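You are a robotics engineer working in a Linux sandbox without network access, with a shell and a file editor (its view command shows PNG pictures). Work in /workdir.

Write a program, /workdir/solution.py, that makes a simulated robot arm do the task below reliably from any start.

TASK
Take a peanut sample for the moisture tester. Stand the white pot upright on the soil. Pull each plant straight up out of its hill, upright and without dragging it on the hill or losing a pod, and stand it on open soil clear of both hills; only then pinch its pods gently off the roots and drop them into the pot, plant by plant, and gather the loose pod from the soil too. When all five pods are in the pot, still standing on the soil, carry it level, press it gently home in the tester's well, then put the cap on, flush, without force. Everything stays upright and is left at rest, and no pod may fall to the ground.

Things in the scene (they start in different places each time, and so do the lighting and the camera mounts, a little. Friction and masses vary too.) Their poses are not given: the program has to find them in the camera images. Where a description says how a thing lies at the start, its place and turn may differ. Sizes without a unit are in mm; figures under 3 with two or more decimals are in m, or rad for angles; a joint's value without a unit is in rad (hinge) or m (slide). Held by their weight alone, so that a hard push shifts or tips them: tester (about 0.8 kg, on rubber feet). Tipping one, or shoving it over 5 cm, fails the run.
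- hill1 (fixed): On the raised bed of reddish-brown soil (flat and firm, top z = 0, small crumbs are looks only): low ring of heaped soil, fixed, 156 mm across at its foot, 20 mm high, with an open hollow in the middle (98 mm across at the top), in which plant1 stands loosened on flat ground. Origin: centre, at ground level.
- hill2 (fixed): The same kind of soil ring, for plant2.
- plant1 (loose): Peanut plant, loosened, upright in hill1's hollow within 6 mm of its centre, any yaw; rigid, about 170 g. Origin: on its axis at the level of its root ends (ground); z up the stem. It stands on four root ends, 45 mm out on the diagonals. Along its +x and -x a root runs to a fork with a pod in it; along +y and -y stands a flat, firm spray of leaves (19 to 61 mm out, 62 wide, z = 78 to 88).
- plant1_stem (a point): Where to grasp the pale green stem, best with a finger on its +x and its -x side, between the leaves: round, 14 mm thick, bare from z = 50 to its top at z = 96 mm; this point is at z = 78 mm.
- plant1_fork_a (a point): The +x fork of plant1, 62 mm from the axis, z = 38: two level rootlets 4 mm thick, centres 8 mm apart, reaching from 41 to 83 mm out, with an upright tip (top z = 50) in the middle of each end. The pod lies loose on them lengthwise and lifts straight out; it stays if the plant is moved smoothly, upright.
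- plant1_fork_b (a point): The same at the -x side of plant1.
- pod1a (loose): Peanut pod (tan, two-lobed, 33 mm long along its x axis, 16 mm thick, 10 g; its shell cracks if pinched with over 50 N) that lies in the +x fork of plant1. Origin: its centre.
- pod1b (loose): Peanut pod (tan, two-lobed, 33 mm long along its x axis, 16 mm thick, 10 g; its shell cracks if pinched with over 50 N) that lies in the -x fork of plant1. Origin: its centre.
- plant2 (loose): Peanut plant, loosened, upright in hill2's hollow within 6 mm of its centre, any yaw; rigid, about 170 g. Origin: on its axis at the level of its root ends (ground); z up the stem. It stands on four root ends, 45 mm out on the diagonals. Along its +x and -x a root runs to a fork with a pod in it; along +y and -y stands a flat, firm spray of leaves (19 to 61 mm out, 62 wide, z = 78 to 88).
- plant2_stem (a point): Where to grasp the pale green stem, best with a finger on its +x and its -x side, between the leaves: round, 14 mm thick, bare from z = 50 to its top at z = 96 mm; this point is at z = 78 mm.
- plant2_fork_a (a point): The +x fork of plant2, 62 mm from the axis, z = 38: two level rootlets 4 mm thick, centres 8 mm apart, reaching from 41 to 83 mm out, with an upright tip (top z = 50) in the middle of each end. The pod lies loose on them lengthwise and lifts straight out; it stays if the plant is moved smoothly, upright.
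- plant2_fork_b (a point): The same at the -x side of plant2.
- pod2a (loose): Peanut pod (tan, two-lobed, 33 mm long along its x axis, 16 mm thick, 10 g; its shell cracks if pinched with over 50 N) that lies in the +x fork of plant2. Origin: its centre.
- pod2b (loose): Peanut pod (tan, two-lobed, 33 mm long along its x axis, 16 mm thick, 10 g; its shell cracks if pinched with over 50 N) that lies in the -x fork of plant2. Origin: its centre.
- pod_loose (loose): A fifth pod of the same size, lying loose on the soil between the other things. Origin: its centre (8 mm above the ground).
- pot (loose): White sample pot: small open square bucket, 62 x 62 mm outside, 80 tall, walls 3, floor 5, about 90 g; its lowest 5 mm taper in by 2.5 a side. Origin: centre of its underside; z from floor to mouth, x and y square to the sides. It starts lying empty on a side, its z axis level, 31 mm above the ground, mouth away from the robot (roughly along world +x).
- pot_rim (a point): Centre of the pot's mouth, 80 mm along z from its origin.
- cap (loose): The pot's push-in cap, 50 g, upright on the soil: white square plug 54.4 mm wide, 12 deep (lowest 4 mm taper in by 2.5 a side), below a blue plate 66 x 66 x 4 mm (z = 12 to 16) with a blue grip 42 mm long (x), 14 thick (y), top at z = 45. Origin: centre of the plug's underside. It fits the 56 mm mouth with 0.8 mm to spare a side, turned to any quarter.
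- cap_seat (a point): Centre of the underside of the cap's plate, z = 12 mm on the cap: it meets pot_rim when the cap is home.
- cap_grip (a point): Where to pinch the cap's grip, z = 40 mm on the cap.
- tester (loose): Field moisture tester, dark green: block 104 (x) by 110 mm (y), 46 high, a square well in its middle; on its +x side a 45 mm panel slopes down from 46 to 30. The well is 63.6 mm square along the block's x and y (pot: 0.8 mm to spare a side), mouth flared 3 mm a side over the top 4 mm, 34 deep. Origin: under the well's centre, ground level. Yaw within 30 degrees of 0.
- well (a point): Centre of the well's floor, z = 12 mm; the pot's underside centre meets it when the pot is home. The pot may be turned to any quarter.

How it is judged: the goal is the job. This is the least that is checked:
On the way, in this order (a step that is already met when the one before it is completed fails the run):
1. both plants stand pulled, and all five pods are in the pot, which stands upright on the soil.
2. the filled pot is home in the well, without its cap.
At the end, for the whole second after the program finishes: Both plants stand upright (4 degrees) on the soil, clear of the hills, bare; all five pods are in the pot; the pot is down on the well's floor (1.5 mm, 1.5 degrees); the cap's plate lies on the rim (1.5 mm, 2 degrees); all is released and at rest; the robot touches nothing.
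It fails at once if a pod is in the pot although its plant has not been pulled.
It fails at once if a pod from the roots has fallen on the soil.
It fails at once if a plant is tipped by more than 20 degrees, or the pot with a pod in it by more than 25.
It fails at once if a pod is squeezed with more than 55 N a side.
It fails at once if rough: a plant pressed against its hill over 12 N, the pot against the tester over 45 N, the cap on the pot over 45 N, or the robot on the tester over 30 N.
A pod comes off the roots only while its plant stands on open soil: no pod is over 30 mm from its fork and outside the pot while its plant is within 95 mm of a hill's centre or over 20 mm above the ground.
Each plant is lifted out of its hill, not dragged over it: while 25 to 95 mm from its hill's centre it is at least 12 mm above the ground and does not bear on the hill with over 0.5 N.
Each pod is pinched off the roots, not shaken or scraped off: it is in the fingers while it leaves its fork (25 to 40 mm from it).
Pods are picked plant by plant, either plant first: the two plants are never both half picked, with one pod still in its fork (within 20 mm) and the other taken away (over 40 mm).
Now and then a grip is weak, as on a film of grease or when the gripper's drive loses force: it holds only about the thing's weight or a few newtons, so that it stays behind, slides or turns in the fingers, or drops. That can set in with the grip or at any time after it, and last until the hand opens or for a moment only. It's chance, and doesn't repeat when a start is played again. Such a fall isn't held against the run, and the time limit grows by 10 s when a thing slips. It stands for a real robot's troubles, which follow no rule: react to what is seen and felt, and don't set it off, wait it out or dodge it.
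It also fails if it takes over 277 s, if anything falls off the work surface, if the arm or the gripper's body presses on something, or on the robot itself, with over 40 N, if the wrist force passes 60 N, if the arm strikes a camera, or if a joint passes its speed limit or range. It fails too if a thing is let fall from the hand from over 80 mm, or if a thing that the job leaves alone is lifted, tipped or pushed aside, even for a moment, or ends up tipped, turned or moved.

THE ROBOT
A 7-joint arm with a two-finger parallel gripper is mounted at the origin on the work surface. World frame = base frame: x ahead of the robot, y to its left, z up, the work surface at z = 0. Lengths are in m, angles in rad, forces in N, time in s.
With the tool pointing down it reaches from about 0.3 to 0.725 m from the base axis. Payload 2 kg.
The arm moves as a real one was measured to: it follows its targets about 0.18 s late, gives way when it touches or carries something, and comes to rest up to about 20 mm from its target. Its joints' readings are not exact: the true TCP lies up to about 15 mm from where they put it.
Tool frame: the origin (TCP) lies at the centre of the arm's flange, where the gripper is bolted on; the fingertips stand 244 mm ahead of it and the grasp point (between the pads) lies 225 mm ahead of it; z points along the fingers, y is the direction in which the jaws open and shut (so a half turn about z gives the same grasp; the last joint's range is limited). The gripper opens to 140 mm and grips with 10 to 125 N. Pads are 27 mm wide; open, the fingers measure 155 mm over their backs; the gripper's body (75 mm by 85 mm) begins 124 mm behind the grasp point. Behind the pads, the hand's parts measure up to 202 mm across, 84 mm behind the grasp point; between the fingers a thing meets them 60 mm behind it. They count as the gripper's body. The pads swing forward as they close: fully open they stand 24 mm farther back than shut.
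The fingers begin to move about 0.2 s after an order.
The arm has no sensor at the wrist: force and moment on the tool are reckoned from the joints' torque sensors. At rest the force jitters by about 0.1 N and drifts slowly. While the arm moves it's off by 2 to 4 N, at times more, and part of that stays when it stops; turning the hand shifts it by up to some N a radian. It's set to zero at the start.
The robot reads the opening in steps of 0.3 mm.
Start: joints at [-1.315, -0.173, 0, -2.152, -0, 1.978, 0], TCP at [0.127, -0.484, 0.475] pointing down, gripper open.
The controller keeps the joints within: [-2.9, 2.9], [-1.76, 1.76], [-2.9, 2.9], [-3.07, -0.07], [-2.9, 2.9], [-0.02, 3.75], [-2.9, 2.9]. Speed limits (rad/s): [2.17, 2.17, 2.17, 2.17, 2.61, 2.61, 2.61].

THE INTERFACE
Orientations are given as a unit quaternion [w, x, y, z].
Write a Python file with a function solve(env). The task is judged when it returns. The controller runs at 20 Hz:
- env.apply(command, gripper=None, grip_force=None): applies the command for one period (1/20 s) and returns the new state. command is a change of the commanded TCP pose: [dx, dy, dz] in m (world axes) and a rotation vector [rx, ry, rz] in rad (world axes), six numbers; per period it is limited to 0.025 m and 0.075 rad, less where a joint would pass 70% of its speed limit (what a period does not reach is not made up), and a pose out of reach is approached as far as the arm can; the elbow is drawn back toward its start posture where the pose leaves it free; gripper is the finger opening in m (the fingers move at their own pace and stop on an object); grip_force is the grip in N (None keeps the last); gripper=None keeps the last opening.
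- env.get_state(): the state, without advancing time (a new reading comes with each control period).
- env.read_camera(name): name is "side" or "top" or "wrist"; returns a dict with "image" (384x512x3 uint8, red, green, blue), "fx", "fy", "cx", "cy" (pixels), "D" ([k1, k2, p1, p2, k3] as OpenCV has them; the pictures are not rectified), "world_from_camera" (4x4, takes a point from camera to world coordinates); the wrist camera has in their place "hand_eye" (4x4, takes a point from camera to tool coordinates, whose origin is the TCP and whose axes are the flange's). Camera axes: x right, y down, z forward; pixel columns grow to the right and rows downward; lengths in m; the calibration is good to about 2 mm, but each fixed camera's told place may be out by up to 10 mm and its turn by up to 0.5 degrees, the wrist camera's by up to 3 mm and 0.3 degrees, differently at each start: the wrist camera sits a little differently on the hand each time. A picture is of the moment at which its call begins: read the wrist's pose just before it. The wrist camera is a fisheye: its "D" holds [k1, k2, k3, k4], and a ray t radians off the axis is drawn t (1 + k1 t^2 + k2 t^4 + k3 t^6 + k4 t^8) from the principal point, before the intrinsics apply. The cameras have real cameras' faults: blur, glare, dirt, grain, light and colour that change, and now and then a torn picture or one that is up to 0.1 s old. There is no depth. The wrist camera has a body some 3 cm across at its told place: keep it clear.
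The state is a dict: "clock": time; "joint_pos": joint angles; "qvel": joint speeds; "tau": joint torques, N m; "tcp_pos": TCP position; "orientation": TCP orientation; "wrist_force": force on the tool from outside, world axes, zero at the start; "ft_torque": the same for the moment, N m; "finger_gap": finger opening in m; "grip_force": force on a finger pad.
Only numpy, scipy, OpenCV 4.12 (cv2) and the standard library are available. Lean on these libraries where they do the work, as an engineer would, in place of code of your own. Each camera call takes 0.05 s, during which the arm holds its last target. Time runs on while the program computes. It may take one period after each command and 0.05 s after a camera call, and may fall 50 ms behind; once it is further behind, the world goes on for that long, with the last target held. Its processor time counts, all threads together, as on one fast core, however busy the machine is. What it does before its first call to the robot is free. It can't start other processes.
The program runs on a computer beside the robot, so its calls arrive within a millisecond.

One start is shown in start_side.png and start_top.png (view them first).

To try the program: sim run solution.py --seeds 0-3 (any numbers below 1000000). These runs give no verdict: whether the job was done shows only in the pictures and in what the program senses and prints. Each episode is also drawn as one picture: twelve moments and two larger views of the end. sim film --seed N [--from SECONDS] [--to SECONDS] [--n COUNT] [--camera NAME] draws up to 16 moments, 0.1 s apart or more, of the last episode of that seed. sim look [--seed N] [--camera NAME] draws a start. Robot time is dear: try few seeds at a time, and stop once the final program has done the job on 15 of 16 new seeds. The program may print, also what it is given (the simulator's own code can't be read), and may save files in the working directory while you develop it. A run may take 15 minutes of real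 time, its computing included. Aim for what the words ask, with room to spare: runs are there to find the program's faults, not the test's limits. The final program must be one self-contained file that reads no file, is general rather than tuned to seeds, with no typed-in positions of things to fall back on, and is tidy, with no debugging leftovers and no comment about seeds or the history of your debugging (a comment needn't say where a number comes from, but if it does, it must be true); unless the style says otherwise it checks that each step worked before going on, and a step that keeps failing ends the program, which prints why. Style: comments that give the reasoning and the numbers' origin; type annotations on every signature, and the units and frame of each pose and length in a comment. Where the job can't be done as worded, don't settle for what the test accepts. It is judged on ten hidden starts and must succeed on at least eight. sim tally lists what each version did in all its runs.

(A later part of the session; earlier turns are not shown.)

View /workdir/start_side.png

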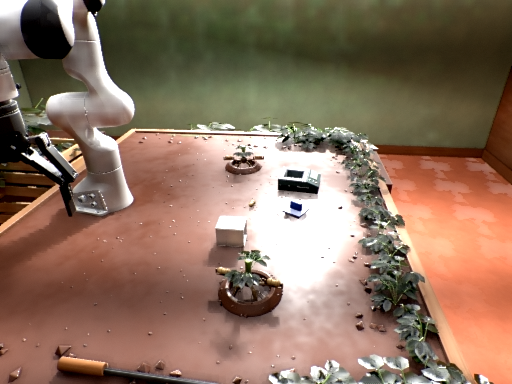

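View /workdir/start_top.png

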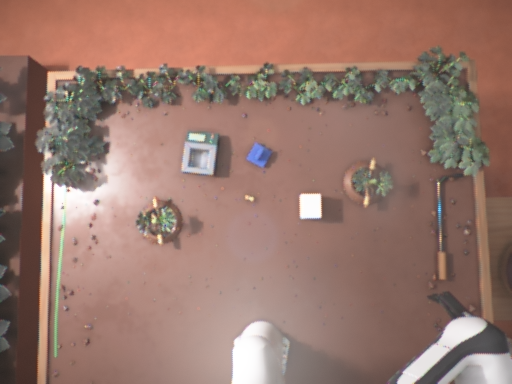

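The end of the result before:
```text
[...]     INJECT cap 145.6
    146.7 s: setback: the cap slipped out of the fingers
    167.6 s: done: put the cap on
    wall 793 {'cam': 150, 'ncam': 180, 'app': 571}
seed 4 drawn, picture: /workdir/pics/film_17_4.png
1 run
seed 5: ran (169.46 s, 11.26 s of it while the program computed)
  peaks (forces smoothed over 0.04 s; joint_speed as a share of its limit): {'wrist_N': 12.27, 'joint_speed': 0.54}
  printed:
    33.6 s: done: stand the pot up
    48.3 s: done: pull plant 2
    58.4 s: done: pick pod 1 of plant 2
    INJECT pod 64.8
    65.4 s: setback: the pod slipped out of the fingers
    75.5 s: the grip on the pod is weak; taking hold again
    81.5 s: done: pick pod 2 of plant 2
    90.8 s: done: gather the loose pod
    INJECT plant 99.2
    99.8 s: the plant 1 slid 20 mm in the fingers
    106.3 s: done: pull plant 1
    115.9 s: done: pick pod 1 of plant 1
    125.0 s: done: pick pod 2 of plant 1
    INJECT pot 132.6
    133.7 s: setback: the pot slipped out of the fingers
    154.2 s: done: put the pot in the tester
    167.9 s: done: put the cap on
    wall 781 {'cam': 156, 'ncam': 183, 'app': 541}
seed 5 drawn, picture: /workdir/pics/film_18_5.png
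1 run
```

```bash
cd /workdir; awk '$1>23 && $1<72 || $1>123' data/s3.txt | grep -v "slide v" | cut -c1-110; awk '$1>46 && $1<55 || $1>144' data/s4.txt | cut -c1-100| grep -v "slide v9"; python3 dev/show.py 3 120 140 12;  sim film --seed 3 --from 24 --to 31 --n 8
```

View /workdir/m0.png

```text
  24.4 ## INJECT lying 24.4
  25.1 ## 25.1 s: setback: the pot slipped out of the fingers
  30.5   locate pot_shape v[8, 9] [518.6  28.2   0. ] y51.1 t0.0 q0.33 cpu2.61
  30.5   locate lying_pot_shape v[8, 9] [523.2  25.3   0. ] y135.7 t0.0 q0.30 cpu2.53
  30.5   locate lying_pot_shape v[8, 9] [517.5  29.7   0. ] y-41.9 t0.0 q0.26 cpu0.06
  30.5 ## 30.5 s: done: stand the pot up
  30.5 plan_plant [ 480. -220.   38.] y34.7 t0.0 cpu0.01
  34.6 settle(0.004,) 1.25s [ 0.6  0.5 -0.9] [0. 0. 0.]
  34.7   locate plant_shape v[10] [ 543.2 -398.     0. ] y34.4 t0.0 q0.53 cpu0.55
  36.6 settle() 0.40s [ 0.4 -0.4  0.2] [0.1 0.1 0.1]
  37.7 close gap 11.4 F 48.6 [ 0.5 -0.2  0.2] [ 0.3 -0.1  0.2]
  37.7 grasp plant 2 held [-0.3 -0.  78.2] y-89.8 t0.3
  44.1 press 0.8s thing [ 481.2 -221.2    0.5] y34.6 t0.1
  45.2 ## 45.2 s: done: pull plant 2
  47.4   locate plant_shape v[26] [ 481.4 -222.3    0. ] y33.8 t0.0 q0.61 cpu0.58
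  47.4   locate plant_shape v[26] [ 481.2 -222.1    0. ] y34.2 t0.0 q0.61 cpu0.10
  47.4   refine pod_shape [ 531.1 -188.8   47. ] y33.8 t0.0 q0.42
  47.4   refine pod_shape [ 533.2 -187.5   47. ] y33.8 t0.0 q0.67
  47.4   refine pod_shape [ 533.5 -187.3   47. ] y33.8 t0.0 q0.69
  49.5 settle() 0.45s [ 0.3 -0.5 -0.1] [ 0.2  0.1 -0.1]
  50.4 close gap 14.2 F 14.6 [ 0.3 -0.5 -0.1] [ 0.2  0.1 -0. ]
  50.4 grasp pod held [-0.  -0.  10.9] y-0.0 t0.2
  50.7 ## INJECT pod 50.7
  51.3 ## 51.3 s: setback: the pod slipped out of the fingers
  53.8   locate plant_shape v[27] [ 481.3 -222.3    0. ] y34.0 t0.0 q0.58 cpu0.53
  53.8   locate plant_shape v[27] [ 481.4 -222.4    0. ] y33.7 t0.0 q0.59 cpu0.12
  53.8   refine pod_shape [ 530.9 -188.9   47. ] y33.7 t0.0 q0.45
  53.8   refine pod_shape [ 532.5 -187.8   47. ] y33.7 t0.0 q0.47
  53.8   refine pod_shape [ 534.5 -186.4   47. ] y33.7 t0.0 q0.42
  55.9 settle() 0.40s [ 0.4 -0.2  0.1] [ 0.2  0.1 -0.1]
  56.8 close gap 0.0 F 0.0 [ 0.4 -0.2  0.1] [ 0.2  0.1 -0.1]
  61.4   locate pod_shape v[-1] [ 477.5 -259.2    8. ] y89.7 t0.0 q0.21 cpu0.58
  61.4   locate pod_shape v[-1] [471.4  58.5   8. ] y41.4 t0.0 q0.48 cpu0.60
  61.4   locate pod_shape v[-1, -1] [518.1 -97.5   8. ] y5.8 t0.0 q0.74 cpu0.16
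  61.4   locate pod_shape v[-1, -1] [500.4 -15.9   8. ] y-103.8 t0.0 q0.23 cpu0.12
  63.1   locate pod_shape v[30] [518.8 -97.    8. ] y6.1 t0.0 q0.78 cpu0.54
  65.5 settle() 0.45s [ 0.5 -0.2  0.3] [ 0.1 -0.  -0. ]
  66.4 close gap 14.2 F 15.0 [ 0.5 -0.2  0.3] [ 0.1 -0.  -0. ]
  66.4 grasp pod held [-0.5 -0.  13.8] y-0.0 t0.1
  68.9   locate pot_shape v[31] [509.3  21.8   0. ] y53.4 t0.0 q0.30 cpu0.48
  71.0 ## 71.0 s: done: pick pod 1 of plant 2
 123.3 ## 123.3 s: done: pick pod 2 of plant 1
 124.9   locate tester_shape v[57] [624.8 200.1   0. ] y-21.9 t0.0 q0.66 cpu0.56
 126.7   locate pot_shape v[58] [527.7  38.2   0. ] y48.1 t0.0 q0.19 cpu0.58
 126.7   locate pot_shape v[58] [525.1  38.9   0. ] y45.9 t0.0 q0.19 cpu0.28
 128.3   locate pot_shape v[59] [533.5  31.9   0. ] y55.9 t0.0 q0.22 cpu0.70
 128.3   locate pot_shape v[58, 59] [527.1  36.4   0. ] y55.4 t0.0 q0.17 cpu0.44
 131.6   locate pot_shape v[60] [531.9  27.6   0. ] y84.5 t0.0 q0.15 cpu0.74
 131.6   locate pot_shape v[58, 59, 60] [529.1  34.9   0. ] y53.3 t0.0 q0.12 cpu0.67
 131.6 ## 131.6 s: setback: the pot is not to be seen where it should be
 136.5   locate pot_shape v[61, 62] [553.5  72.2   0. ] y56.8 t0.0 q0.26 cpu1.98
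 136.5   locate lying_pot_shape v[61, 62] [557.4  76.7   0. ] y55.8 t0.0 q0.80 cpu0.63
 136.5   locate lying_pot_shape v[61, 62] [557.8  77.5   0. ] y-124.3 t0.0 q0.73 cpu0.05
 136.5 ## Stopped: the filled pot has fallen over
  46.2     slide v13 0.28 best 0 0.28 gap 11.7 F 49
  46.6     slide v14 0.27 best 0 0.27 gap 11.7 F 49
  46.9     slide v15 0.27 best 0 0.27 gap 11.7 F 49
  47.2     slide v16 0.27 best 0 0.27 gap 11.7 F 49
  47.4 ## INJECT plant 47.4
  47.5     slide v17 0.27 best 0 0.27 gap 11.7 F 49
  47.8     slide v18 0.06 best 11 0.25 gap 18.4 F 0
  47.9     slide v19 0.10 best 4 0.14 gap 18.4 F 0
  47.9 ## 47.9 s: the plant 2 slid 8 mm in the fingers
  48.6     slide v20 0.06 best 0 0.06 gap 9.5 F 47
  48.9     slide v21 0.06 best 0 0.06 gap 9.5 F 47
  49.2     slide v22 0.06 best 0 0.06 gap 9.5 F 47
  49.5     slide v23 0.07 best 0 0.07 gap 9.5 F 47
  49.8     slide v24 0.07 best 0 0.07 gap 9.5 F 47
  50.1     slide v25 0.06 best 0 0.06 gap 9.5 F 47
  50.4     slide v26 0.05 best 0 0.05 gap 9.5 F 47
  50.8     slide v27 0.05 best 0 0.05 gap 9.5 F 47
  51.3     slide v28 0.05 best 0 0.05 gap 9.5 F 47
  52.7 press 0.7s thing [362.3 261.8  29. ] y-69.1 t1.0
  53.9 ## 53.9 s: done: pull plant 2
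 144.2     slide v77 0.57 best 0 0.57 gap 13.7 F 6
 144.5     slide v78 0.58 best 0 0.58 gap 13.7 F 6
 144.8     slide v79 0.59 best 0 0.59 gap 13.7 F 6
 145.1     slide v80 0.59 best 0 0.59 gap 13.7 F 6
 145.4     slide v81 0.59 best 0 0.59 gap 13.7 F 6
 145.6 ## INJECT cap 145.6
 145.8     slide v82 0.59 best 0 0.59 gap 18.7 F 0
 146.1     slide v83 0.01 best 5 0.01 gap 19.0 F 0
 146.2     slide v84 0.01 best 0 0.01 gap 19.0 F 0
 146.5     slide v85 0.05 best 20 0.10 gap 9.2 F 0
 146.6     slide v86 0.07 best 0 0.07 gap 0.0 F 0
 146.7 ## 146.7 s: setback: the cap slipped out of the fingers
 150.9   locate turned_cap_shape v[87, 88] [669.4  41.5   0. ] y-29.8 t0.0 q0.75 cpu3.65
 150.9   locate turned_cap_shape v[87, 88] [669.   40.6   1.3] y-30.3 t2.2 q0.80 cpu0.42
 153.3   locate turned_cap_shape v[89] [669.1  41.4   0. ] y-29.8 t0.0 q0.70 cpu0.59
 155.6 settle() 0.45s [ 0.4  0.2 -0.4] [-0.1  0.   0.1]
 156.5 close gap 12.3 F 39.6 [ 0.5  0.3 -0.2] [-0.1 -0.   0.2]
 156.5 grasp cap held [-0.4 -0.  39.8] y0.2 t0.1
 159.7     slide v100 0.59 best 0 0.59 gap 12.3 F 39
 160.0     slide v101 0.59 best 0 0.59 gap 12.3 F 39
 160.3     slide v102 0.59 best 1 0.59 gap 12.3 F 39
 160.6     slide v103 0.61 best 1 0.61 gap 12.3 F 39
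 160.9     slide v104 0.61 best 1 0.61 gap 12.3 F 39
 161.2     slide v105 0.61 best 2 0.61 gap 12.3 F 39
 161.5     slide v106 0.62 best 2 0.62 gap 12.3 F 39
 161.8     slide v107 0.57 best 2 0.57 gap 12.3 F 39
 162.1     slide v108 0.44 best 3 0.46 gap 12.3 F 39
 162.7     slide v109 0.46 best 2 0.46 gap 12.3 F 39
 162.9   refine turned_cap_shape [-1.4 -0.1 39.7] y0.1 t0.1 q0.28
 164.3 settle() 0.90s [ 0.5  1.1 -1.4] [0.2 0.1 0.2]
 165.8 press 1.4s thing [ 557.2 -396.5   80.4] y-87.9 t0.3
 167.6   locate turned_cap_shape v[111] [ 555.  -396.1   80. ] y-88.1 t0.0 q0.58 cpu0.47
 167.6   locate turned_cap_shape v[111] [ 554.1 -394.3   89. ] y-87.6 t0.0 q0.50 cpu0.04
 167.6   locate turned_cap_shape v[111] [ 553.3 -393.    98. ] y-87.6 t0.0 q0.45 cpu0.03
 167.6   locate turned_cap_shape v[111] [ 554.  -394.2  110. ] y-87.3 t0.0 q0.28 cpu0.03
 167.6 ## 167.6 s: done: put the cap on
picture: /workdir/pics/part_0_3.png
```

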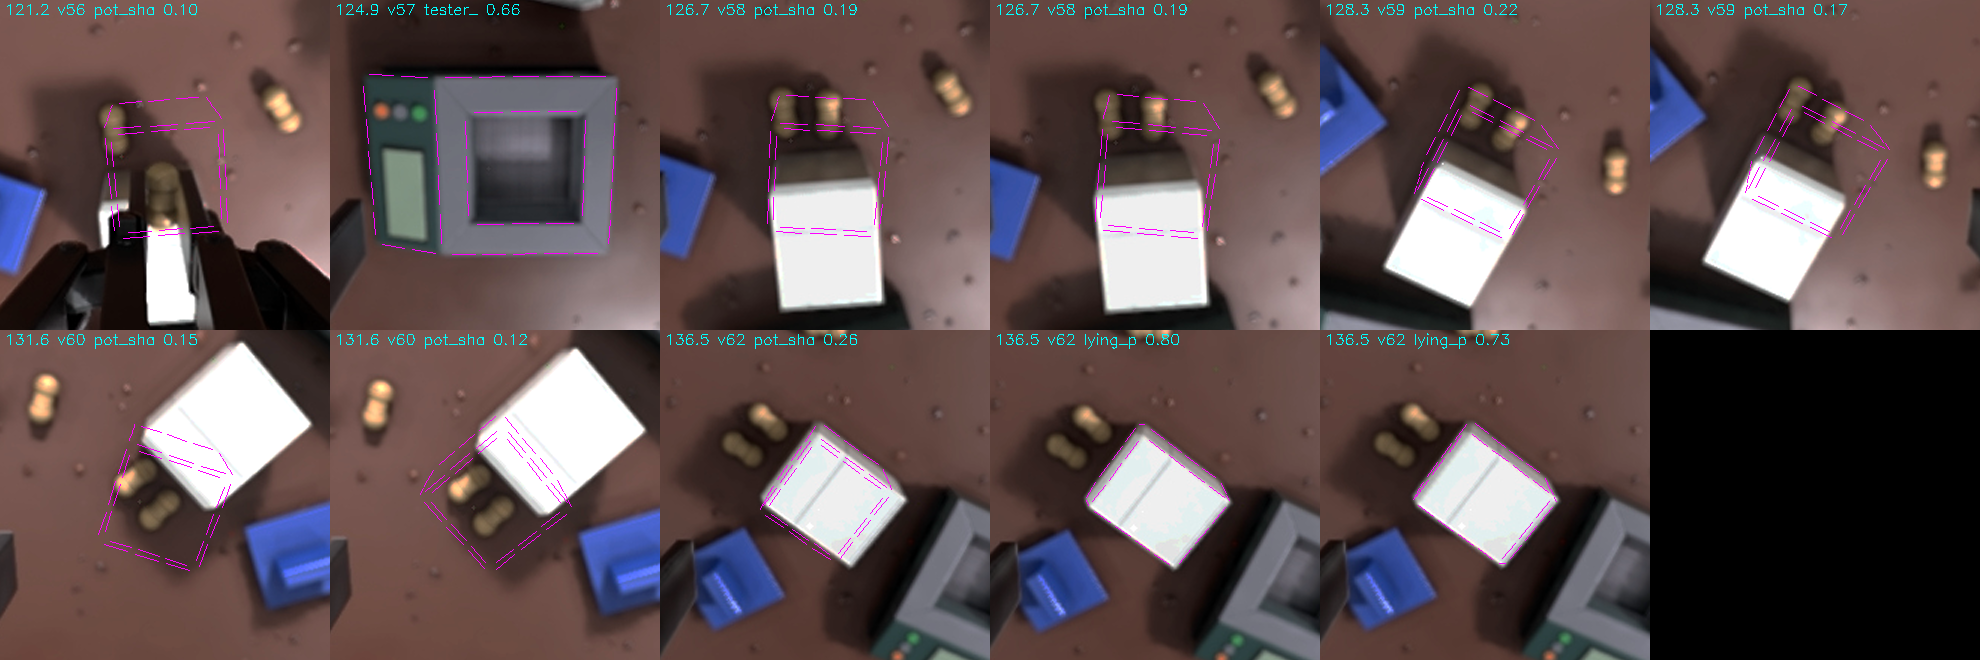

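```bash
cd /workdir; cat > dev/views.py <<'E'
from show import *
ims=[];lab=[]
for a in sys.argv[1:]:
    s,l=a.split(':'); R=load(s)
    for i in map(int,l.split(',')): ims.append((R['V'][i].image*1.1).clip(0,255).astype(np.uint8)[20:400,80:560]); lab.append(f"{s} v{i} {R['views'][i]['t']:.1f}")
mosaic(ims,'m0.png',4,lab)
E
python3 dev/views.py 3:8,9,27,28 4:17,18,19,20,24,28,29 5:0; awk '$1>98.5 && $1<106' data/s5.txt | cut -c1-80
```

View /workdir/m0.png

```text
  98.8     slide v41 0.27 best 0 0.27 gap 11.7 F 49
  99.1     slide v42 0.26 best 0 0.26 gap 11.7 F 49
  99.2 ## INJECT plant 99.2
  99.4     slide v43 0.24 best 0 0.24 gap 11.7 F 49
  99.7     slide v44 0.06 best 10 0.24 gap 10.6 F 50
  99.8     slide v45 0.06 best 10 0.23 gap 12.0 F 24
  99.8 ## 99.8 s: the plant 1 slid 20 mm in the fingers
 100.4     slide v46 0.23 best 0 0.23 gap 10.3 F 52
 100.7     slide v47 0.23 best 0 0.23 gap 10.3 F 52
 101.1     slide v48 0.24 best 0 0.24 gap 10.3 F 52
 101.4     slide v49 0.24 best 0 0.24 gap 10.3 F 52
 101.7     slide v50 0.22 best 0 0.22 gap 10.3 F 52
 102.0     slide v51 0.22 best 0 0.22 gap 10.3 F 52
 102.3     slide v52 0.23 best 0 0.23 gap 10.3 F 52
 102.6     slide v53 0.21 best 0 0.21 gap 10.3 F 52
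 102.9     slide v54 0.20 best 0 0.20 gap 10.3 F 52
 103.2     slide v55 0.19 best 0 0.19 gap 10.3 F 52
 103.6     slide v56 0.21 best 0 0.21 gap 10.3 F 52
 105.2 press 0.8s thing [322.5 341.5   1.6] y-83.8 t0.4
```

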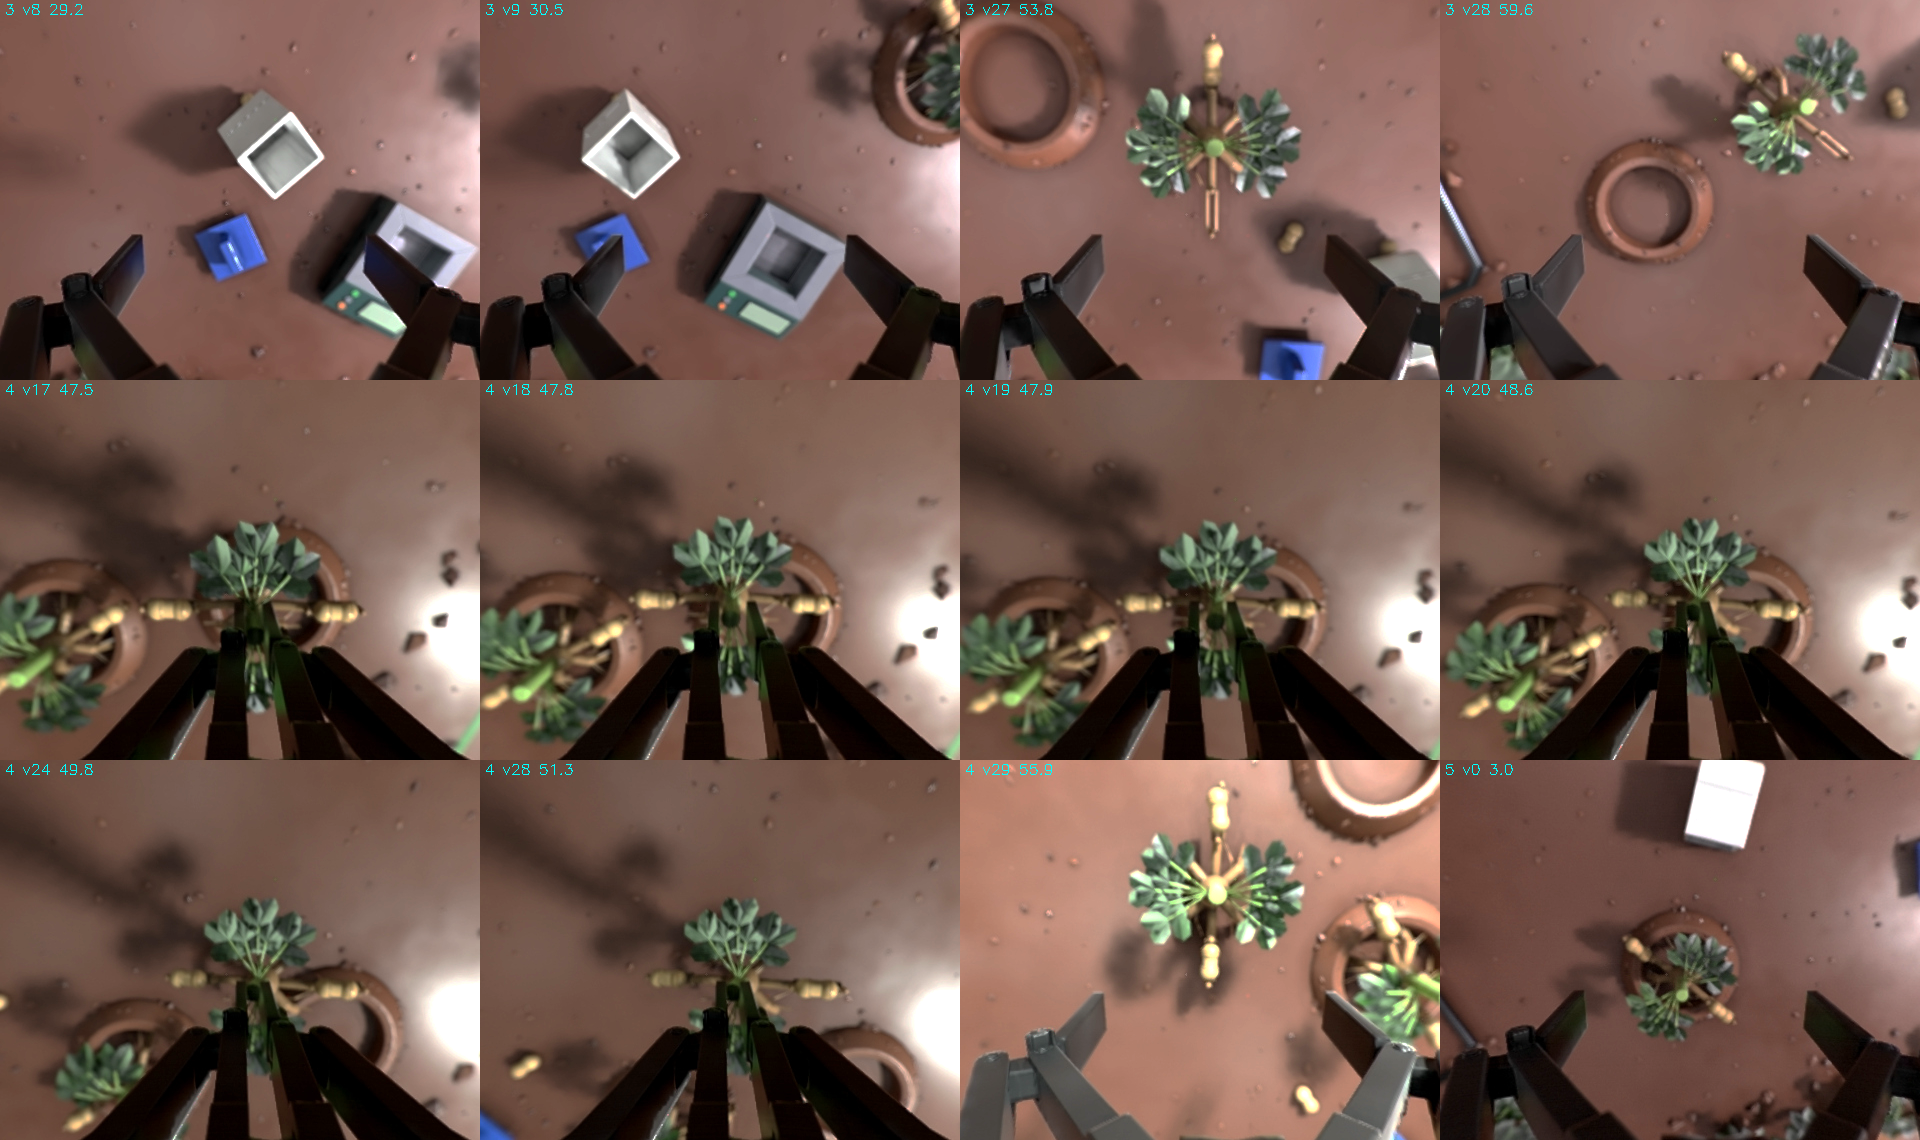

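```bash
cd /workdir && wc -l solution.py && sed -n 1,520p solution.py
```

```bash
cd /workdir && sed -n 520,900p solution.py
```

```bash
cd /workdir && sed -n 900,1500p solution.py
```

```text
1563 solution.py
"""Take a peanut sample: stand the pot up, pull and strip two plants, load the tester, cap the pot.

The top camera gives the rough layout.  A sweep with the wrist camera then fits wire-frame models
of the things to the edges in the pictures, and those fits calibrate the joints' offsets and the
camera's mount.  Every grasp is aimed from a fresh look just above it, and every carry is watched,
so that a thing that slips is put down, found again and taken anew.

Units: m, rad, N, s, unless a comment says px.  A pose is a 4x4 matrix that takes points from the
thing's own frame to the frame named beside it.  Frames: "world" is the robot's base, soil at z = 0;
"tool" is the flange; "hand" is the tool frame moved to the grasp point.  Sizes of things and of
the gripper are those of the task description unless a comment says otherwise.
"""
from __future__ import annotations

from collections.abc import Callable, Iterable, Sequence
from dataclasses import dataclass, field
from functools import partial
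from typing import Any

import cv2
import numpy as np
from numpy.linalg import inv, norm
from scipy.optimize import least_squares
from scipy.spatial.transform import Rotation

Array = np.ndarray
Vector = Sequence[float] | Array
Shape = Callable[[Array], Array]  # the eye's place in a thing's frame -> the edges seen from there

X, Y, Z = np.eye(3)
TICK = 0.05  # s, one control period


class Failure(Exception):
    """A step has kept failing; the program ends."""


class Setback(Exception):
    """One try at a step has failed; the step may be tried again."""


# ---------------------------------------------------------------------------------------- geometry

def pose(xyz: Vector = (0, 0, 0), yaw: float = 0.0, pitch: float = 0.0, roll: float = 0.0) -> Array:
    """Pose from a place (m) and z-y-x angles (rad), in whichever frame they are given."""
    out = np.eye(4)
    out[:3, :3] = Rotation.from_euler("ZYX", [yaw, pitch, roll]).as_matrix()
    out[:3, 3] = xyz
    return out


def down(xyz: Vector, yaw: float, pitch: float = 0.0) -> Array:
    """Hand pose with the fingers down; a positive pitch leans them toward the hand's -x."""
    return pose(xyz, yaw, pitch, np.pi)


def transform(frame: Array, points: Array) -> Array:
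    """Points (..., 3) of a frame, in the frame its pose is given in."""
    return points @ frame[:3, :3].T + frame[:3, 3]


def nudged(frame: Array, shift: Vector = (0, 0, 0), turn: Vector = (0, 0, 0)) -> Array:
    """A pose shifted (m) and turned about its own origin (rotation vector), on the outer axes."""
    out = frame.copy()
    out[:3, 3] += shift
    out[:3, :3] = cv2.Rodrigues(np.asarray(turn, float))[0] @ frame[:3, :3]
    return out


def at_height(frame: Array, z: float) -> Array:
    """A world pose moved straight up or down to z (m)."""
    return nudged(frame, Z * (z - frame[2, 3]))


def backed_off(hand: Array, z: float) -> Array:
    """A world hand pose drawn back along its fingers to height z (m), and by 50 mm at least."""
    return nudged(hand, hand[:3, 2] * min(-0.05, (z - hand[2, 3]) / hand[2, 2]))


def difference(a: Array, b: Array) -> Array:
    """Shift (m) and rotation vector (rad) that take pose b to pose a, on the outer axes."""
    return np.r_[a[:3, 3] - b[:3, 3], Rotation.from_matrix(a[:3, :3] @ b[:3, :3].T).as_rotvec()]


def wrap(angle: float) -> float:
    return (angle + np.pi) % (2 * np.pi) - np.pi


def yaw_of(frame: Array) -> float:
    return float(np.arctan2(frame[1, 0], frame[0, 0]))


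def bearing(frame: Array) -> float:
    """Direction (rad) of a world pose from the robot's base."""
    return float(np.arctan2(frame[1, 3], frame[0, 3]))


def tilt_of(frame: Array) -> float:
    """Angle (rad) between a world pose's z axis and the vertical; exactly 0 for a level pose."""
    return round(float(np.arcsin(min(1.0, norm(frame[:2, 2])))), 6)


def apart(a: Array, b: Array) -> float:
    """Level distance (m) between two world poses."""
    return float(norm(a[:2, 3] - b[:2, 3]))


def upright(frame: Array, z: float = 0.0) -> Array:
    """A world pose made level at height z (m), keeping its place and yaw."""
    return pose((*frame[:2, 3], z), yaw_of(frame))


def arc_between(start: Array, end: Array, shares: Array) -> Array:
    """World hand poses at the given shares of the way from start to end.

    The way is even in radius, bearing and yaw relative to the bearing, so it swings round the base
    rather than cutting across it, and never winds the last joint through its stop.
    """
    def polar(frame: Array) -> Array:
        yaw, pitch, roll = Rotation.from_matrix(frame[:3, :3]).as_euler("ZYX")
        return np.array([norm(frame[:2, 3]), bearing(frame), frame[2, 3],
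                         wrap(yaw - bearing(frame)), pitch, wrap(roll - np.pi)])

    r, side, z, yaw, pitch, roll = (polar(start) + shares[:, None] * (polar(end) - polar(start))).T
    out = np.tile(np.eye(4), (len(shares), 1, 1))
    out[:, :3, :3] = Rotation.from_euler("ZYX", np.c_[yaw + side, pitch, roll + np.pi]).as_matrix()
    out[:, :3, 3] = np.c_[r * np.cos(side), r * np.sin(side), z]
    return out


# ----------------------------------------------------------------------------------------- the arm

# Modified Denavit-Hartenberg rows (a in m, d in m, sine of the twist) of a Franka arm, flange
# included; they reproduce the reported TCP pose from the reported joints.
LINKS = ((0, 0.333, 0), (0, 0, -1), (0, 0.316, 1), (0.0825, 0, 1), (-0.0825, 0.384, -1), (0, 0, 1),
         (0.088, 0.107, 1))
JOINT_LOW = np.array([-2.9, -1.76, -2.9, -3.07, -2.9, -0.02, -2.9])
JOINT_HIGH = np.array([2.9, 1.76, 2.9, -0.07, 2.9, 3.75, 2.9])
JOINT_SPEED = np.array([2.17] * 4 + [2.61] * 3)  # rad / s
HAND = pose((0, 0, 0.225))  # the hand frame in the tool frame
WIDE = 0.14  # m, the fingers' full opening
FINGER_SPEED = 0.25  # m/s, of the opening, as measured

# A model of the arm fitted to logged moves: springs in the joints and at the flange, dry friction
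# and a steady sag.  The friction is what leaves it several mm short of a target.
JOINT_SPRING = np.diag([40.0, 30, 50, 25, 35, 25, 10])  # N m / rad
FLANGE_SPRING = np.diag([380.0] * 3 + [16.0] * 3)  # N / m and N m / rad, world axes
FRICTION = np.array([0.7, 1.16, 0.67, 0.95, 0.78, 0.58, 0.53])  # N m
SAG = np.array([-0.1, -1.45, -0.15, 1.1, -0.05, -0.04, 0])  # N m


def kinematics(joints: Array) -> tuple[Array, Array]:
    """The tool's world pose and its 6x7 Jacobian (world axes)."""
    frames = [np.eye(4)]
    for (a, d, s), cos, sin in zip(LINKS, np.cos(joints), np.sin(joints)):
        c = 1 - abs(s)
        frames.append(frames[-1] @ np.array([[cos, -sin, 0, a], [sin * c, cos * c, -s, -s * d],
                                             [sin * s, cos * s, c, c * d], [0, 0, 0, 1]]))
    axes, origins = np.array(frames[1:])[:, :3, 2:].transpose(2, 0, 1)
    return frames[-1], np.vstack([np.cross(axes, origins[-1] - origins).T, axes.T])


def reachable(hand: Array) -> bool:
    """Whether the arm, elbow up, reaches a world hand pose with room left in every joint."""
    goal = hand @ inv(HAND)
    joints = np.array([bearing(goal), 0.2, 0, -2.1, 0, 2.3, wrap(bearing(hand) - yaw_of(hand))])
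    for _ in range(25):
        tool, jacobian = kinematics(joints)
        error = difference(goal, tool)
        if norm(error) < 1e-3:
            # Past -0.75 the elbow is nearly straight and the arm hardly steers.
            return bool(np.all(joints > JOINT_LOW + 0.12) and np.all(joints < JOINT_HIGH - 0.12)
                        and joints[3] < -0.75)
        jacobian[:, 2] = 0  # the controller draws the third joint back to zero
        joints += np.clip(np.linalg.pinv(jacobian) @ error, -0.4, 0.4)
    return False


def fingertip(gap: float) -> float:
    """Tool z (m) of the fingertips at an opening (m): 100 mm links give the stated 24 mm swing."""
    return 0.144 + float(np.sqrt(0.1 ** 2 - (gap / 2 - 0.005) ** 2))


class Arm:
    """Servo for the hand's world pose that cancels the joints' friction and offsets."""

    def __init__(self, env: Any) -> None:
        self.env = env
        self.state = env.get_state()
        self.offsets = np.zeros(7)  # rad, true joint angle less its reading
        self.command = kinematics(self.state["joint_pos"])[0]  # tool pose the controller aims at
        self.goal = self.hand()  # world hand pose now wanted
        self.recent = [self.command] * 5  # the last goals, as tool poses by the readings
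        self.trim = np.zeros(7)  # rad, integral of the joints' errors
        self.weight = 0.0  # N, of the thing in the hand
        self.opening = WIDE  # m, as ordered
        self.squeeze = 20.0  # N, as ordered

    def hand(self) -> Array:
        """The hand's world pose."""
        return kinematics(self.state["joint_pos"] + self.offsets)[0] @ HAND

    @property
    def gap(self) -> float:
        return float(self.state["finger_gap"])

    @property
    def lift(self) -> float:
        """Upward force (N) on the tool; its zero wanders, so only changes mean anything."""
        return float(self.state["wrist_force"][2])

    def step(self, goal: Array, drive: float = 1.0, push: float = 0.0, learn: float = 0.2) -> None:
        """One period toward a world hand pose.

        drive scales the torque that breaks the friction; at 0 the friction holds the arm still.
        push (N) is a pure downward force.  learn (1/s) is the trim's gain; it must be 0 in contact.
        The gains were tuned on the model of the arm above.
        """
        tool, jacobian = kinematics(self.state["joint_pos"])
        to_joints = np.linalg.pinv(jacobian)
        target = tool @ inv(self.hand()) @ goal
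        self.goal, self.recent = goal, self.recent[1:] + [target]
        # The arm runs about four periods late, so its error is taken against the goal of then.
        error = to_joints @ (0.3 * difference(self.recent[0], tool) + 0.7 * difference(self.recent[1], tool))
        pace = np.abs(to_joints @ difference(target, self.recent[-2])).max() / TICK
        self.trim += drive * learn * TICK * np.clip(error, -0.006, 0.006) / (1 + 6 * pace)
        # Friction is met in the direction each joint will still have to go after coasting 0.12 s.
        ahead = to_joints @ difference(target, tool) - 0.12 * self.state["qvel"]
        torque = SAG + drive * FRICTION * np.clip(ahead / 0.0024, -1, 1) + jacobian[2] * (self.weight - push)
        spring = JOINT_SPRING + jacobian.T @ FLANGE_SPRING @ jacobian
        lead = jacobian @ (np.linalg.solve(spring, torque) + self.trim + 0.15 * drive * np.clip(error, -0.02, 0.02))
        change = difference(nudged(target, lead[:3], lead[3:]), self.command)
        # What the controller cuts off at 70% of a joint's speed is lost, so stay under that, at the
        # posture it is aiming for, and make up the rest later.
        posture = self.state["joint_pos"] + to_joints @ difference(self.command, tool)
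        turning = np.linalg.pinv(kinematics(posture)[1]) @ change / TICK
        change /= max(1.0, norm(change[:3]) / 0.024, norm(change[3:]) / 0.073,
                      np.max(np.abs(turning) / (0.6 * JOINT_SPEED)))
        self.command = nudged(self.command, change[:3], change[3:])
        self.state = self.env.apply(change, gripper=self.opening, grip_force=self.squeeze)

    def wait(self, seconds: float) -> None:
        for _ in range(round(seconds / TICK)):
            self.step(self.goal, drive=0.0)

    def move(self, goal: Array, speed: float = 0.4, spin: float = 1.3,
             watch: Callable[[], None] | None = None) -> None:
        """Go smoothly to a world hand pose at up to a speed (m/s) and a spin (rad/s).

        watch is called every period and may end the move by raising.
        """
        shares = np.linspace(0, 1, 13)
        way = arc_between(self.goal, goal, shares)
        joints, times = self.state["joint_pos"], [0.0]
        for a, b in zip(way, way[1:]):
            leg, at_tool = difference(b, a), difference(b @ inv(HAND), a @ inv(HAND))
            turning = np.linalg.pinv(kinematics(joints)[1]) @ at_tool
            joints = joints + turning
            times.append(times[-1] + max(norm(leg[:3]) / speed, norm(at_tool[:3]) / 0.43, norm(leg[3:]) / spin,
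                                         np.max(np.abs(turning) / (0.47 * JOINT_SPEED)), 1e-4))
        # Averaging over 0.35 s (less for a nudge) rounds the start and the stop.
        ramp = int(np.clip(2 * times[-1] / TICK, 3, 7))
        progress = np.interp(np.arange(2 - ramp, times[-1] / TICK + ramp) * TICK, times, shares)
        for target in arc_between(self.goal, goal, np.convolve(progress, np.ones(ramp) / ramp, "valid")):
            self.step(target)
            if watch:
                watch()

    def settle(self, within: float = 0.001, watch: Callable[[], None] | None = None) -> None:
        """Come to rest within a distance (m) of the goal; ask less as time passes, and stop at 1.5 s."""
        for tick in range(30):
            before = self.hand()
            self.step(self.goal, learn=0.2 if tick < 12 else 1.5)
            if watch:
                watch()
            error, moved = difference(self.goal, self.hand()), difference(self.hand(), before)
            limit = within + 0.0001 * max(0, tick - 10)
            if norm(error[:3]) < limit and norm(error[3:]) < 0.005 + 4 * limit and norm(moved[:3]) < 0.0005:
                break
        self.wait(2 * TICK)

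    def halt(self) -> None:
        """Stop and make the place reached the goal, so that no spring stays loaded."""
        for _ in range(5):
            self.step(self.hand(), drive=0.0)

    def press(self, lowest: float, force: float, wiggle: float = 0.0) -> None:
        """Sink at 30 mm/s until a force (N) no longer moves the hand, or down to world z = lowest.

        The wrist force is too rough in motion to find a light contact, so a stall is taken as the
        sign of one.  While stalled the hand gives way sideways, so that tapers can guide the
        thing, and rocks by wiggle (rad) to free a wedge.
        """
        aim, push, zero = self.goal, 0.0, self.lift
        for tick in range(120):
            before = self.hand()
            aim = at_height(aim, max(aim[2, 3] - 0.03 * TICK, before[2, 3] - 0.006))
            rock = wiggle * push / force * np.array([np.sin(0.9 * tick), np.cos(0.9 * tick), 2 * np.sin(0.6 * tick)])
            self.step(nudged(aim, turn=rock), push=push, learn=0.0)
            now = self.hand()
            stalled = tick > 5 and before[2, 3] - now[2, 3] < 0.008 * TICK
            push = push + (0.4 if wiggle else 1.2) if stalled else max(0.0, push - 2.0)
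            if push > 2:
                give = 0.3 * difference(now, aim)
                aim = nudged(aim, give[:3] * (1, 1, 0), give[3:] * Z)
            if push > force or now[2, 3] < lowest or self.lift - zero > 25:
                break
        self.halt()

    def close(self, width: float, force: float) -> None:
        """Close on a thing of a width (m), at 60 mm/s so as not to knock it, to a force (N)."""
        self.squeeze = force
        while self.opening > width - 0.005:
            self.opening -= 0.003
            self.wait(TICK)
        self.opening = 0.0
        self.wait(0.45)

    def release(self, opening: float) -> None:
        """Ease the fingers off a thing, then open them to an opening (m)."""
        self.weight = 0.0
        self.opening = min(self.gap + 0.004, opening)
        self.wait(0.15)
        self.opening = opening
        self.wait(0.3 + max(0.0, opening - self.gap) / FINGER_SPEED)


# --------------------------------------------------------------------- what the things look like

# An edge is a row of start, end (m, the thing's frame) and a colour.  Seen from the eye, the
# inside lies to its left.  The colour weights red, green and blue so that the inside comes out
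# higher than the outside, in shade and in glare alike; ANY takes a step of any kind.
ANY, WHITE, BLUE = (0, 0, 0), (-0.3, 0.5, 0.7), (-0.7, 0, 0.7)
TAN, GREY, DARK = (-0.5, 1.6, -0.7), (-1.0, 0.9, 0.4), (-0.3, -0.3, -0.3)
OPPONENT = np.array([[0.27, 0.27, 0.27], [1, -1, 0], [0, 0.7, -0.7]], np.float32)  # hue counts most


def line(a: Vector, b: Vector, colour: Vector, piece: float = 0.018) -> list[Array]:
    """Edges about piece (m) long from a to b, stopping short of the blurred corners."""
    a, b = np.array(a, float), np.array(b, float)
    ends = a + np.linspace(0.04, 0.96, max(1, round(norm(b - a) / piece)) + 1)[:, None] * (b - a)
    return [np.concatenate([p, q, colour]) for p, q in zip(ends, ends[1:])]


def loop(corners: Array, colour: Vector, piece: float = 0.018) -> list[Array]:
    """Edges round a polygon; sides under 6 mm are too short to measure."""
    return [edge for a, b in zip(corners, np.roll(corners, -1, 0)) if norm(a - b) > 0.006
            for edge in line(a, b, colour, piece)]


def arc(centre: Array, u: Array, v: Array, span: float, count: int, colour: Vector) -> list[Array]:
    """Edges on the circle with radius vectors u and v (m), span (rad) to either side of u."""
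    angles = np.linspace(-span, span, count + 1)[:, None]
    ends = centre + np.cos(angles) * u + np.sin(angles) * v
    return [np.concatenate([p, q, colour]) for p, q in zip(ends, ends[1:])]


def rectangle(half_x: float, half_y: float, z: float) -> Array:
    """Corners (m) of a level rectangle, anticlockwise from above."""
    return np.array([(half_x, -half_y, z), (half_x, half_y, z), (-half_x, half_y, z), (-half_x, -half_y, z)])


def silhouette(corners: Array, eye: Array) -> Array:
    """Those corners of a convex body that form its outline, anticlockwise as seen from the eye."""
    rays = corners - eye
    forward = rays.mean(0)
    right = np.cross(forward, np.eye(3)[np.argmin(np.abs(forward))])
    flat = np.c_[rays @ right, rays @ np.cross(right, forward)] / (rays @ forward)[:, None]
    return corners[cv2.convexHull(flat.astype(np.float32), returnPoints=False).ravel()]


POT_CORNERS = np.vstack([rectangle(0.031, 0.031, 0.08), rectangle(0.031, 0.031, 0.005),
                         rectangle(0.0285, 0.0285, 0)])  # m, pot frame
CAP_CORNERS = np.vstack([rectangle(0.033, 0.033, 0.012), rectangle(0.033, 0.033, 0.016),
                         rectangle(0.021, 0.007, 0.045)])  # m, cap frame
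# The pot on its side, in a frame on the soil below its middle with x toward its mouth.
LYING = pose((-0.04, 0, 0.031), pitch=np.pi / 2)
# Pod poses in the plant's frame: 8 mm lobes on rootlets at z = 38 mm rest with their centres at 47.
FORKS = (pose((0.062, 0, 0.047)), pose((-0.062, 0, 0.047)))


def pot_shape(eye: Array) -> Array:
    return np.array(loop(silhouette(POT_CORNERS, eye), WHITE) + loop(POT_CORNERS[:4], WHITE)
                    + loop(rectangle(0.028, 0.028, 0.08)[::-1], WHITE))


def lying_pot_shape(eye: Array) -> Array:
    corners = transform(LYING, POT_CORNERS)
    return np.array(loop(silhouette(corners, eye), WHITE) + loop(corners[[6, 7, 3, 2]], WHITE))


def cap_shape(eye: Array) -> Array:
    return np.array(loop(silhouette(CAP_CORNERS, eye), BLUE))


def turned_cap_shape(eye: Array) -> Array:
    """The cap with the top of its grip, which tells its quarters apart."""
    return np.vstack([cap_shape(eye), loop(CAP_CORNERS[8:], ANY, 0.012)])


def tester_shape(eye: Array) -> Array:
    """The top face with the panel, and the well's flared mouth; the same from every eye above."""
    top = rectangle(0.052, 0.055, 0.046)
    outline = np.vstack([top[0], (0.097, -0.055, 0.03), (0.097, 0.055, 0.03), top[1:]])
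    return np.array(loop(outline, GREY, 0.022) + line(top[0], top[1], ANY, 0.025)
                    + loop(rectangle(0.0348, 0.0348, 0.046), ANY, 0.022))


def pod_shape(eye: Array, centre: Vector = (0, 0, 0)) -> Array:
    """The outer two thirds of each lobe's outline."""
    edges = []
    for side in (-1, 1):
        lobe = centre + side * 0.0085 * X
        toward = (eye - lobe) / norm(eye - lobe)
        outward = side * (X - toward * toward[0])
        outward *= 0.008 / norm(outward)
        edges += arc(lobe, outward, np.cross(toward, outward), 2.1, 6, TAN)
    return np.array(edges)


def root_edges(side: int, near: float, far: float, half_width: float, z: float) -> list[Array]:
    """Both sides of a level root along a plant's +x or -x, from near to far off its axis (m)."""
    corners = rectangle((far - near) / 2, half_width, z) + side * (near + far) / 2 * X
    return line(corners[1], corners[2], TAN, 0.012) + line(corners[3], corners[0], TAN, 0.012)


def plant_shape(eye: Array, picked: int = 0) -> Array:
    """The stem's top, two roots (measured in the pictures), and the forks, the first few picked bare."""
    edges = arc(0.096 * Z, 0.007 * X, 0.007 * Y, np.pi, 10, TAN)
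    for fork, side in enumerate((1, -1)):
        edges += root_edges(side, 0.018, 0.038, 0.0022, 0.039)
        if fork < picked:
            edges += root_edges(side, 0.048, 0.076, 0.006, 0.038)
        else:
            edges += list(pod_shape(eye, FORKS[fork][:3, 3]))
    return np.array(edges)


def pads_shape(eye: Array) -> Array:
    """The open pads' inner faces, in the tool frame; in the pictures they stand 0.8 mm wider."""
    edges, tip = [], fingertip(WIDE)
    for side in (-1, 1):
        inner, outer = side * (WIDE / 2 + 0.0008), side * (WIDE / 2 + 0.0075)
        corners = [(-0.0135, outer, tip), (-0.0135, inner, tip), (0.0135, inner, tip),
                   (0.0135, inner, tip - 0.04)][::-side]
        for a, b in zip(corners, corners[1:]):
            edges += line(a, b, DARK, 0.009)
        edges += line((-0.0135, inner, tip), (-0.0135, inner, tip - 0.03), ANY, 0.015)
    return np.array(edges)


def finger_parts(gap: float) -> list[Array]:
    """Corners (m, tool frame) of hulls round each pad and each linkage, sized from the pictures."""
    tip, half = fingertip(gap), gap / 2
    # Each hull joins cross-sections (half width in x, inner y, outer y, z).
    hulls = ([(0.0135, half, half + 0.0075, tip - back) for back in (0, 0.022, 0.044, 0.066)],
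             [(0.019, half, half + 0.02, tip - 0.05), (0.019, half, half + 0.034, tip - 0.065),
              (0.019, half / 2, half + 0.034, tip - 0.1), (0.037, 0.006, 0.064, 0.1)])
    return [np.array([(face * x, side * y, z) for x, *ys, z in hull for face in (-1, 1) for y in ys])
            for side in (-1, 1) for hull in hulls]


# ------------------------------------------------------------------------------------------ vision

# The fisheye pictures are redrawn as this pinhole camera would take them (px).
WRIST_MATRIX = np.array([[335.0, 0, 319.5], [0, 335.0, 223.5], [0, 0, 1]])
WRIST_SIZE = (640, 448)
SWELL = 0.5  # px, about how far blur moves an edge toward its dark side
# Its highlights roll off toward level 177, as measured.  Undoing that brings back the contrast of
# pale things on glaring soil, and lessens how much their outlines swell.
LEVELS = np.minimum(np.arange(256), 177)
HIGHLIGHTS = np.where(LEVELS < 110, LEVELS, 110 + 68 * np.arctanh(np.maximum(LEVELS - 110, 0) / 68)).astype(np.float32)


@dataclass
class View:
    """An undistorted picture."""
    image: Array  # float32 red, green, blue
    matrix: Array  # pinhole intrinsics, px
    camera: Array  # the camera's world pose
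    valid: Array  # uint8, 0 where the scene is hidden
    joints: Array | None = None  # rad, as read when a wrist picture was taken
    slopes: dict[float, list[Array]] = field(default_factory=dict)

    def project(self, points: Array) -> Array:
        """Pixels of world points."""
        local = transform(inv(self.camera), points)
        return local[..., :2] / np.maximum(local[..., 2:], 1e-3) * np.diag(self.matrix)[:2] + self.matrix[:2, 2]

    def ground(self, pixels: Array, z: float) -> Array:
        """World points at height z (m) that are seen at the pixels."""
        rays = np.insert(pixels, 2, 1.0, axis=-1) @ (self.camera[:3, :3] @ inv(self.matrix)).T
        return self.camera[:3, 3] + rays * (z - self.camera[2, 3]) / rays[..., 2:]

    def hide(self, points: Array) -> None:
        """Ignore what lies in the hull of some world points, and 3 px round it."""
        hull = cv2.convexHull(self.project(points).round().astype(np.int32))
        cv2.fillConvexPoly(self.valid, hull, 0)
        cv2.polylines(self.valid, [hull], True, 0, 6)
        self.slopes.clear()

    def steps(self, pixels: Array, normals: Array, blur: float) -> Array:
        """Colour rise (levels a px) inward across each edge, for pixels of shape (tries, edges, points, 2).

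        The rise is averaged along an edge before its size is taken, so that grain cancels.
        """
        if blur not in self.slopes:
            smooth = cv2.GaussianBlur(self.image, (0, 0), blur)
            smooth = [cv2.Sobel(smooth, cv2.CV_32F, 1 - axis, axis, scale=np.sqrt(blur) / 8) for axis in (0, 1)]
            self.slopes[blur] = [cv2.bitwise_and(slope, slope, mask=self.valid) for slope in smooth]
        along = pixels.astype(np.float32).transpose(2, 0, 1, 3)
        across, downward = (sum(cv2.remap(slope, at, None, cv2.INTER_LINEAR) for at in along)
                            for slope in self.slopes[blur])
        return (across * normals[:, :1] + downward * normals[:, 1:]) / -len(along)


@dataclass
class Marks:
    """Where a shape's edges were found in one view."""
    points: Array  # m, the edges' middles in the thing's frame
```

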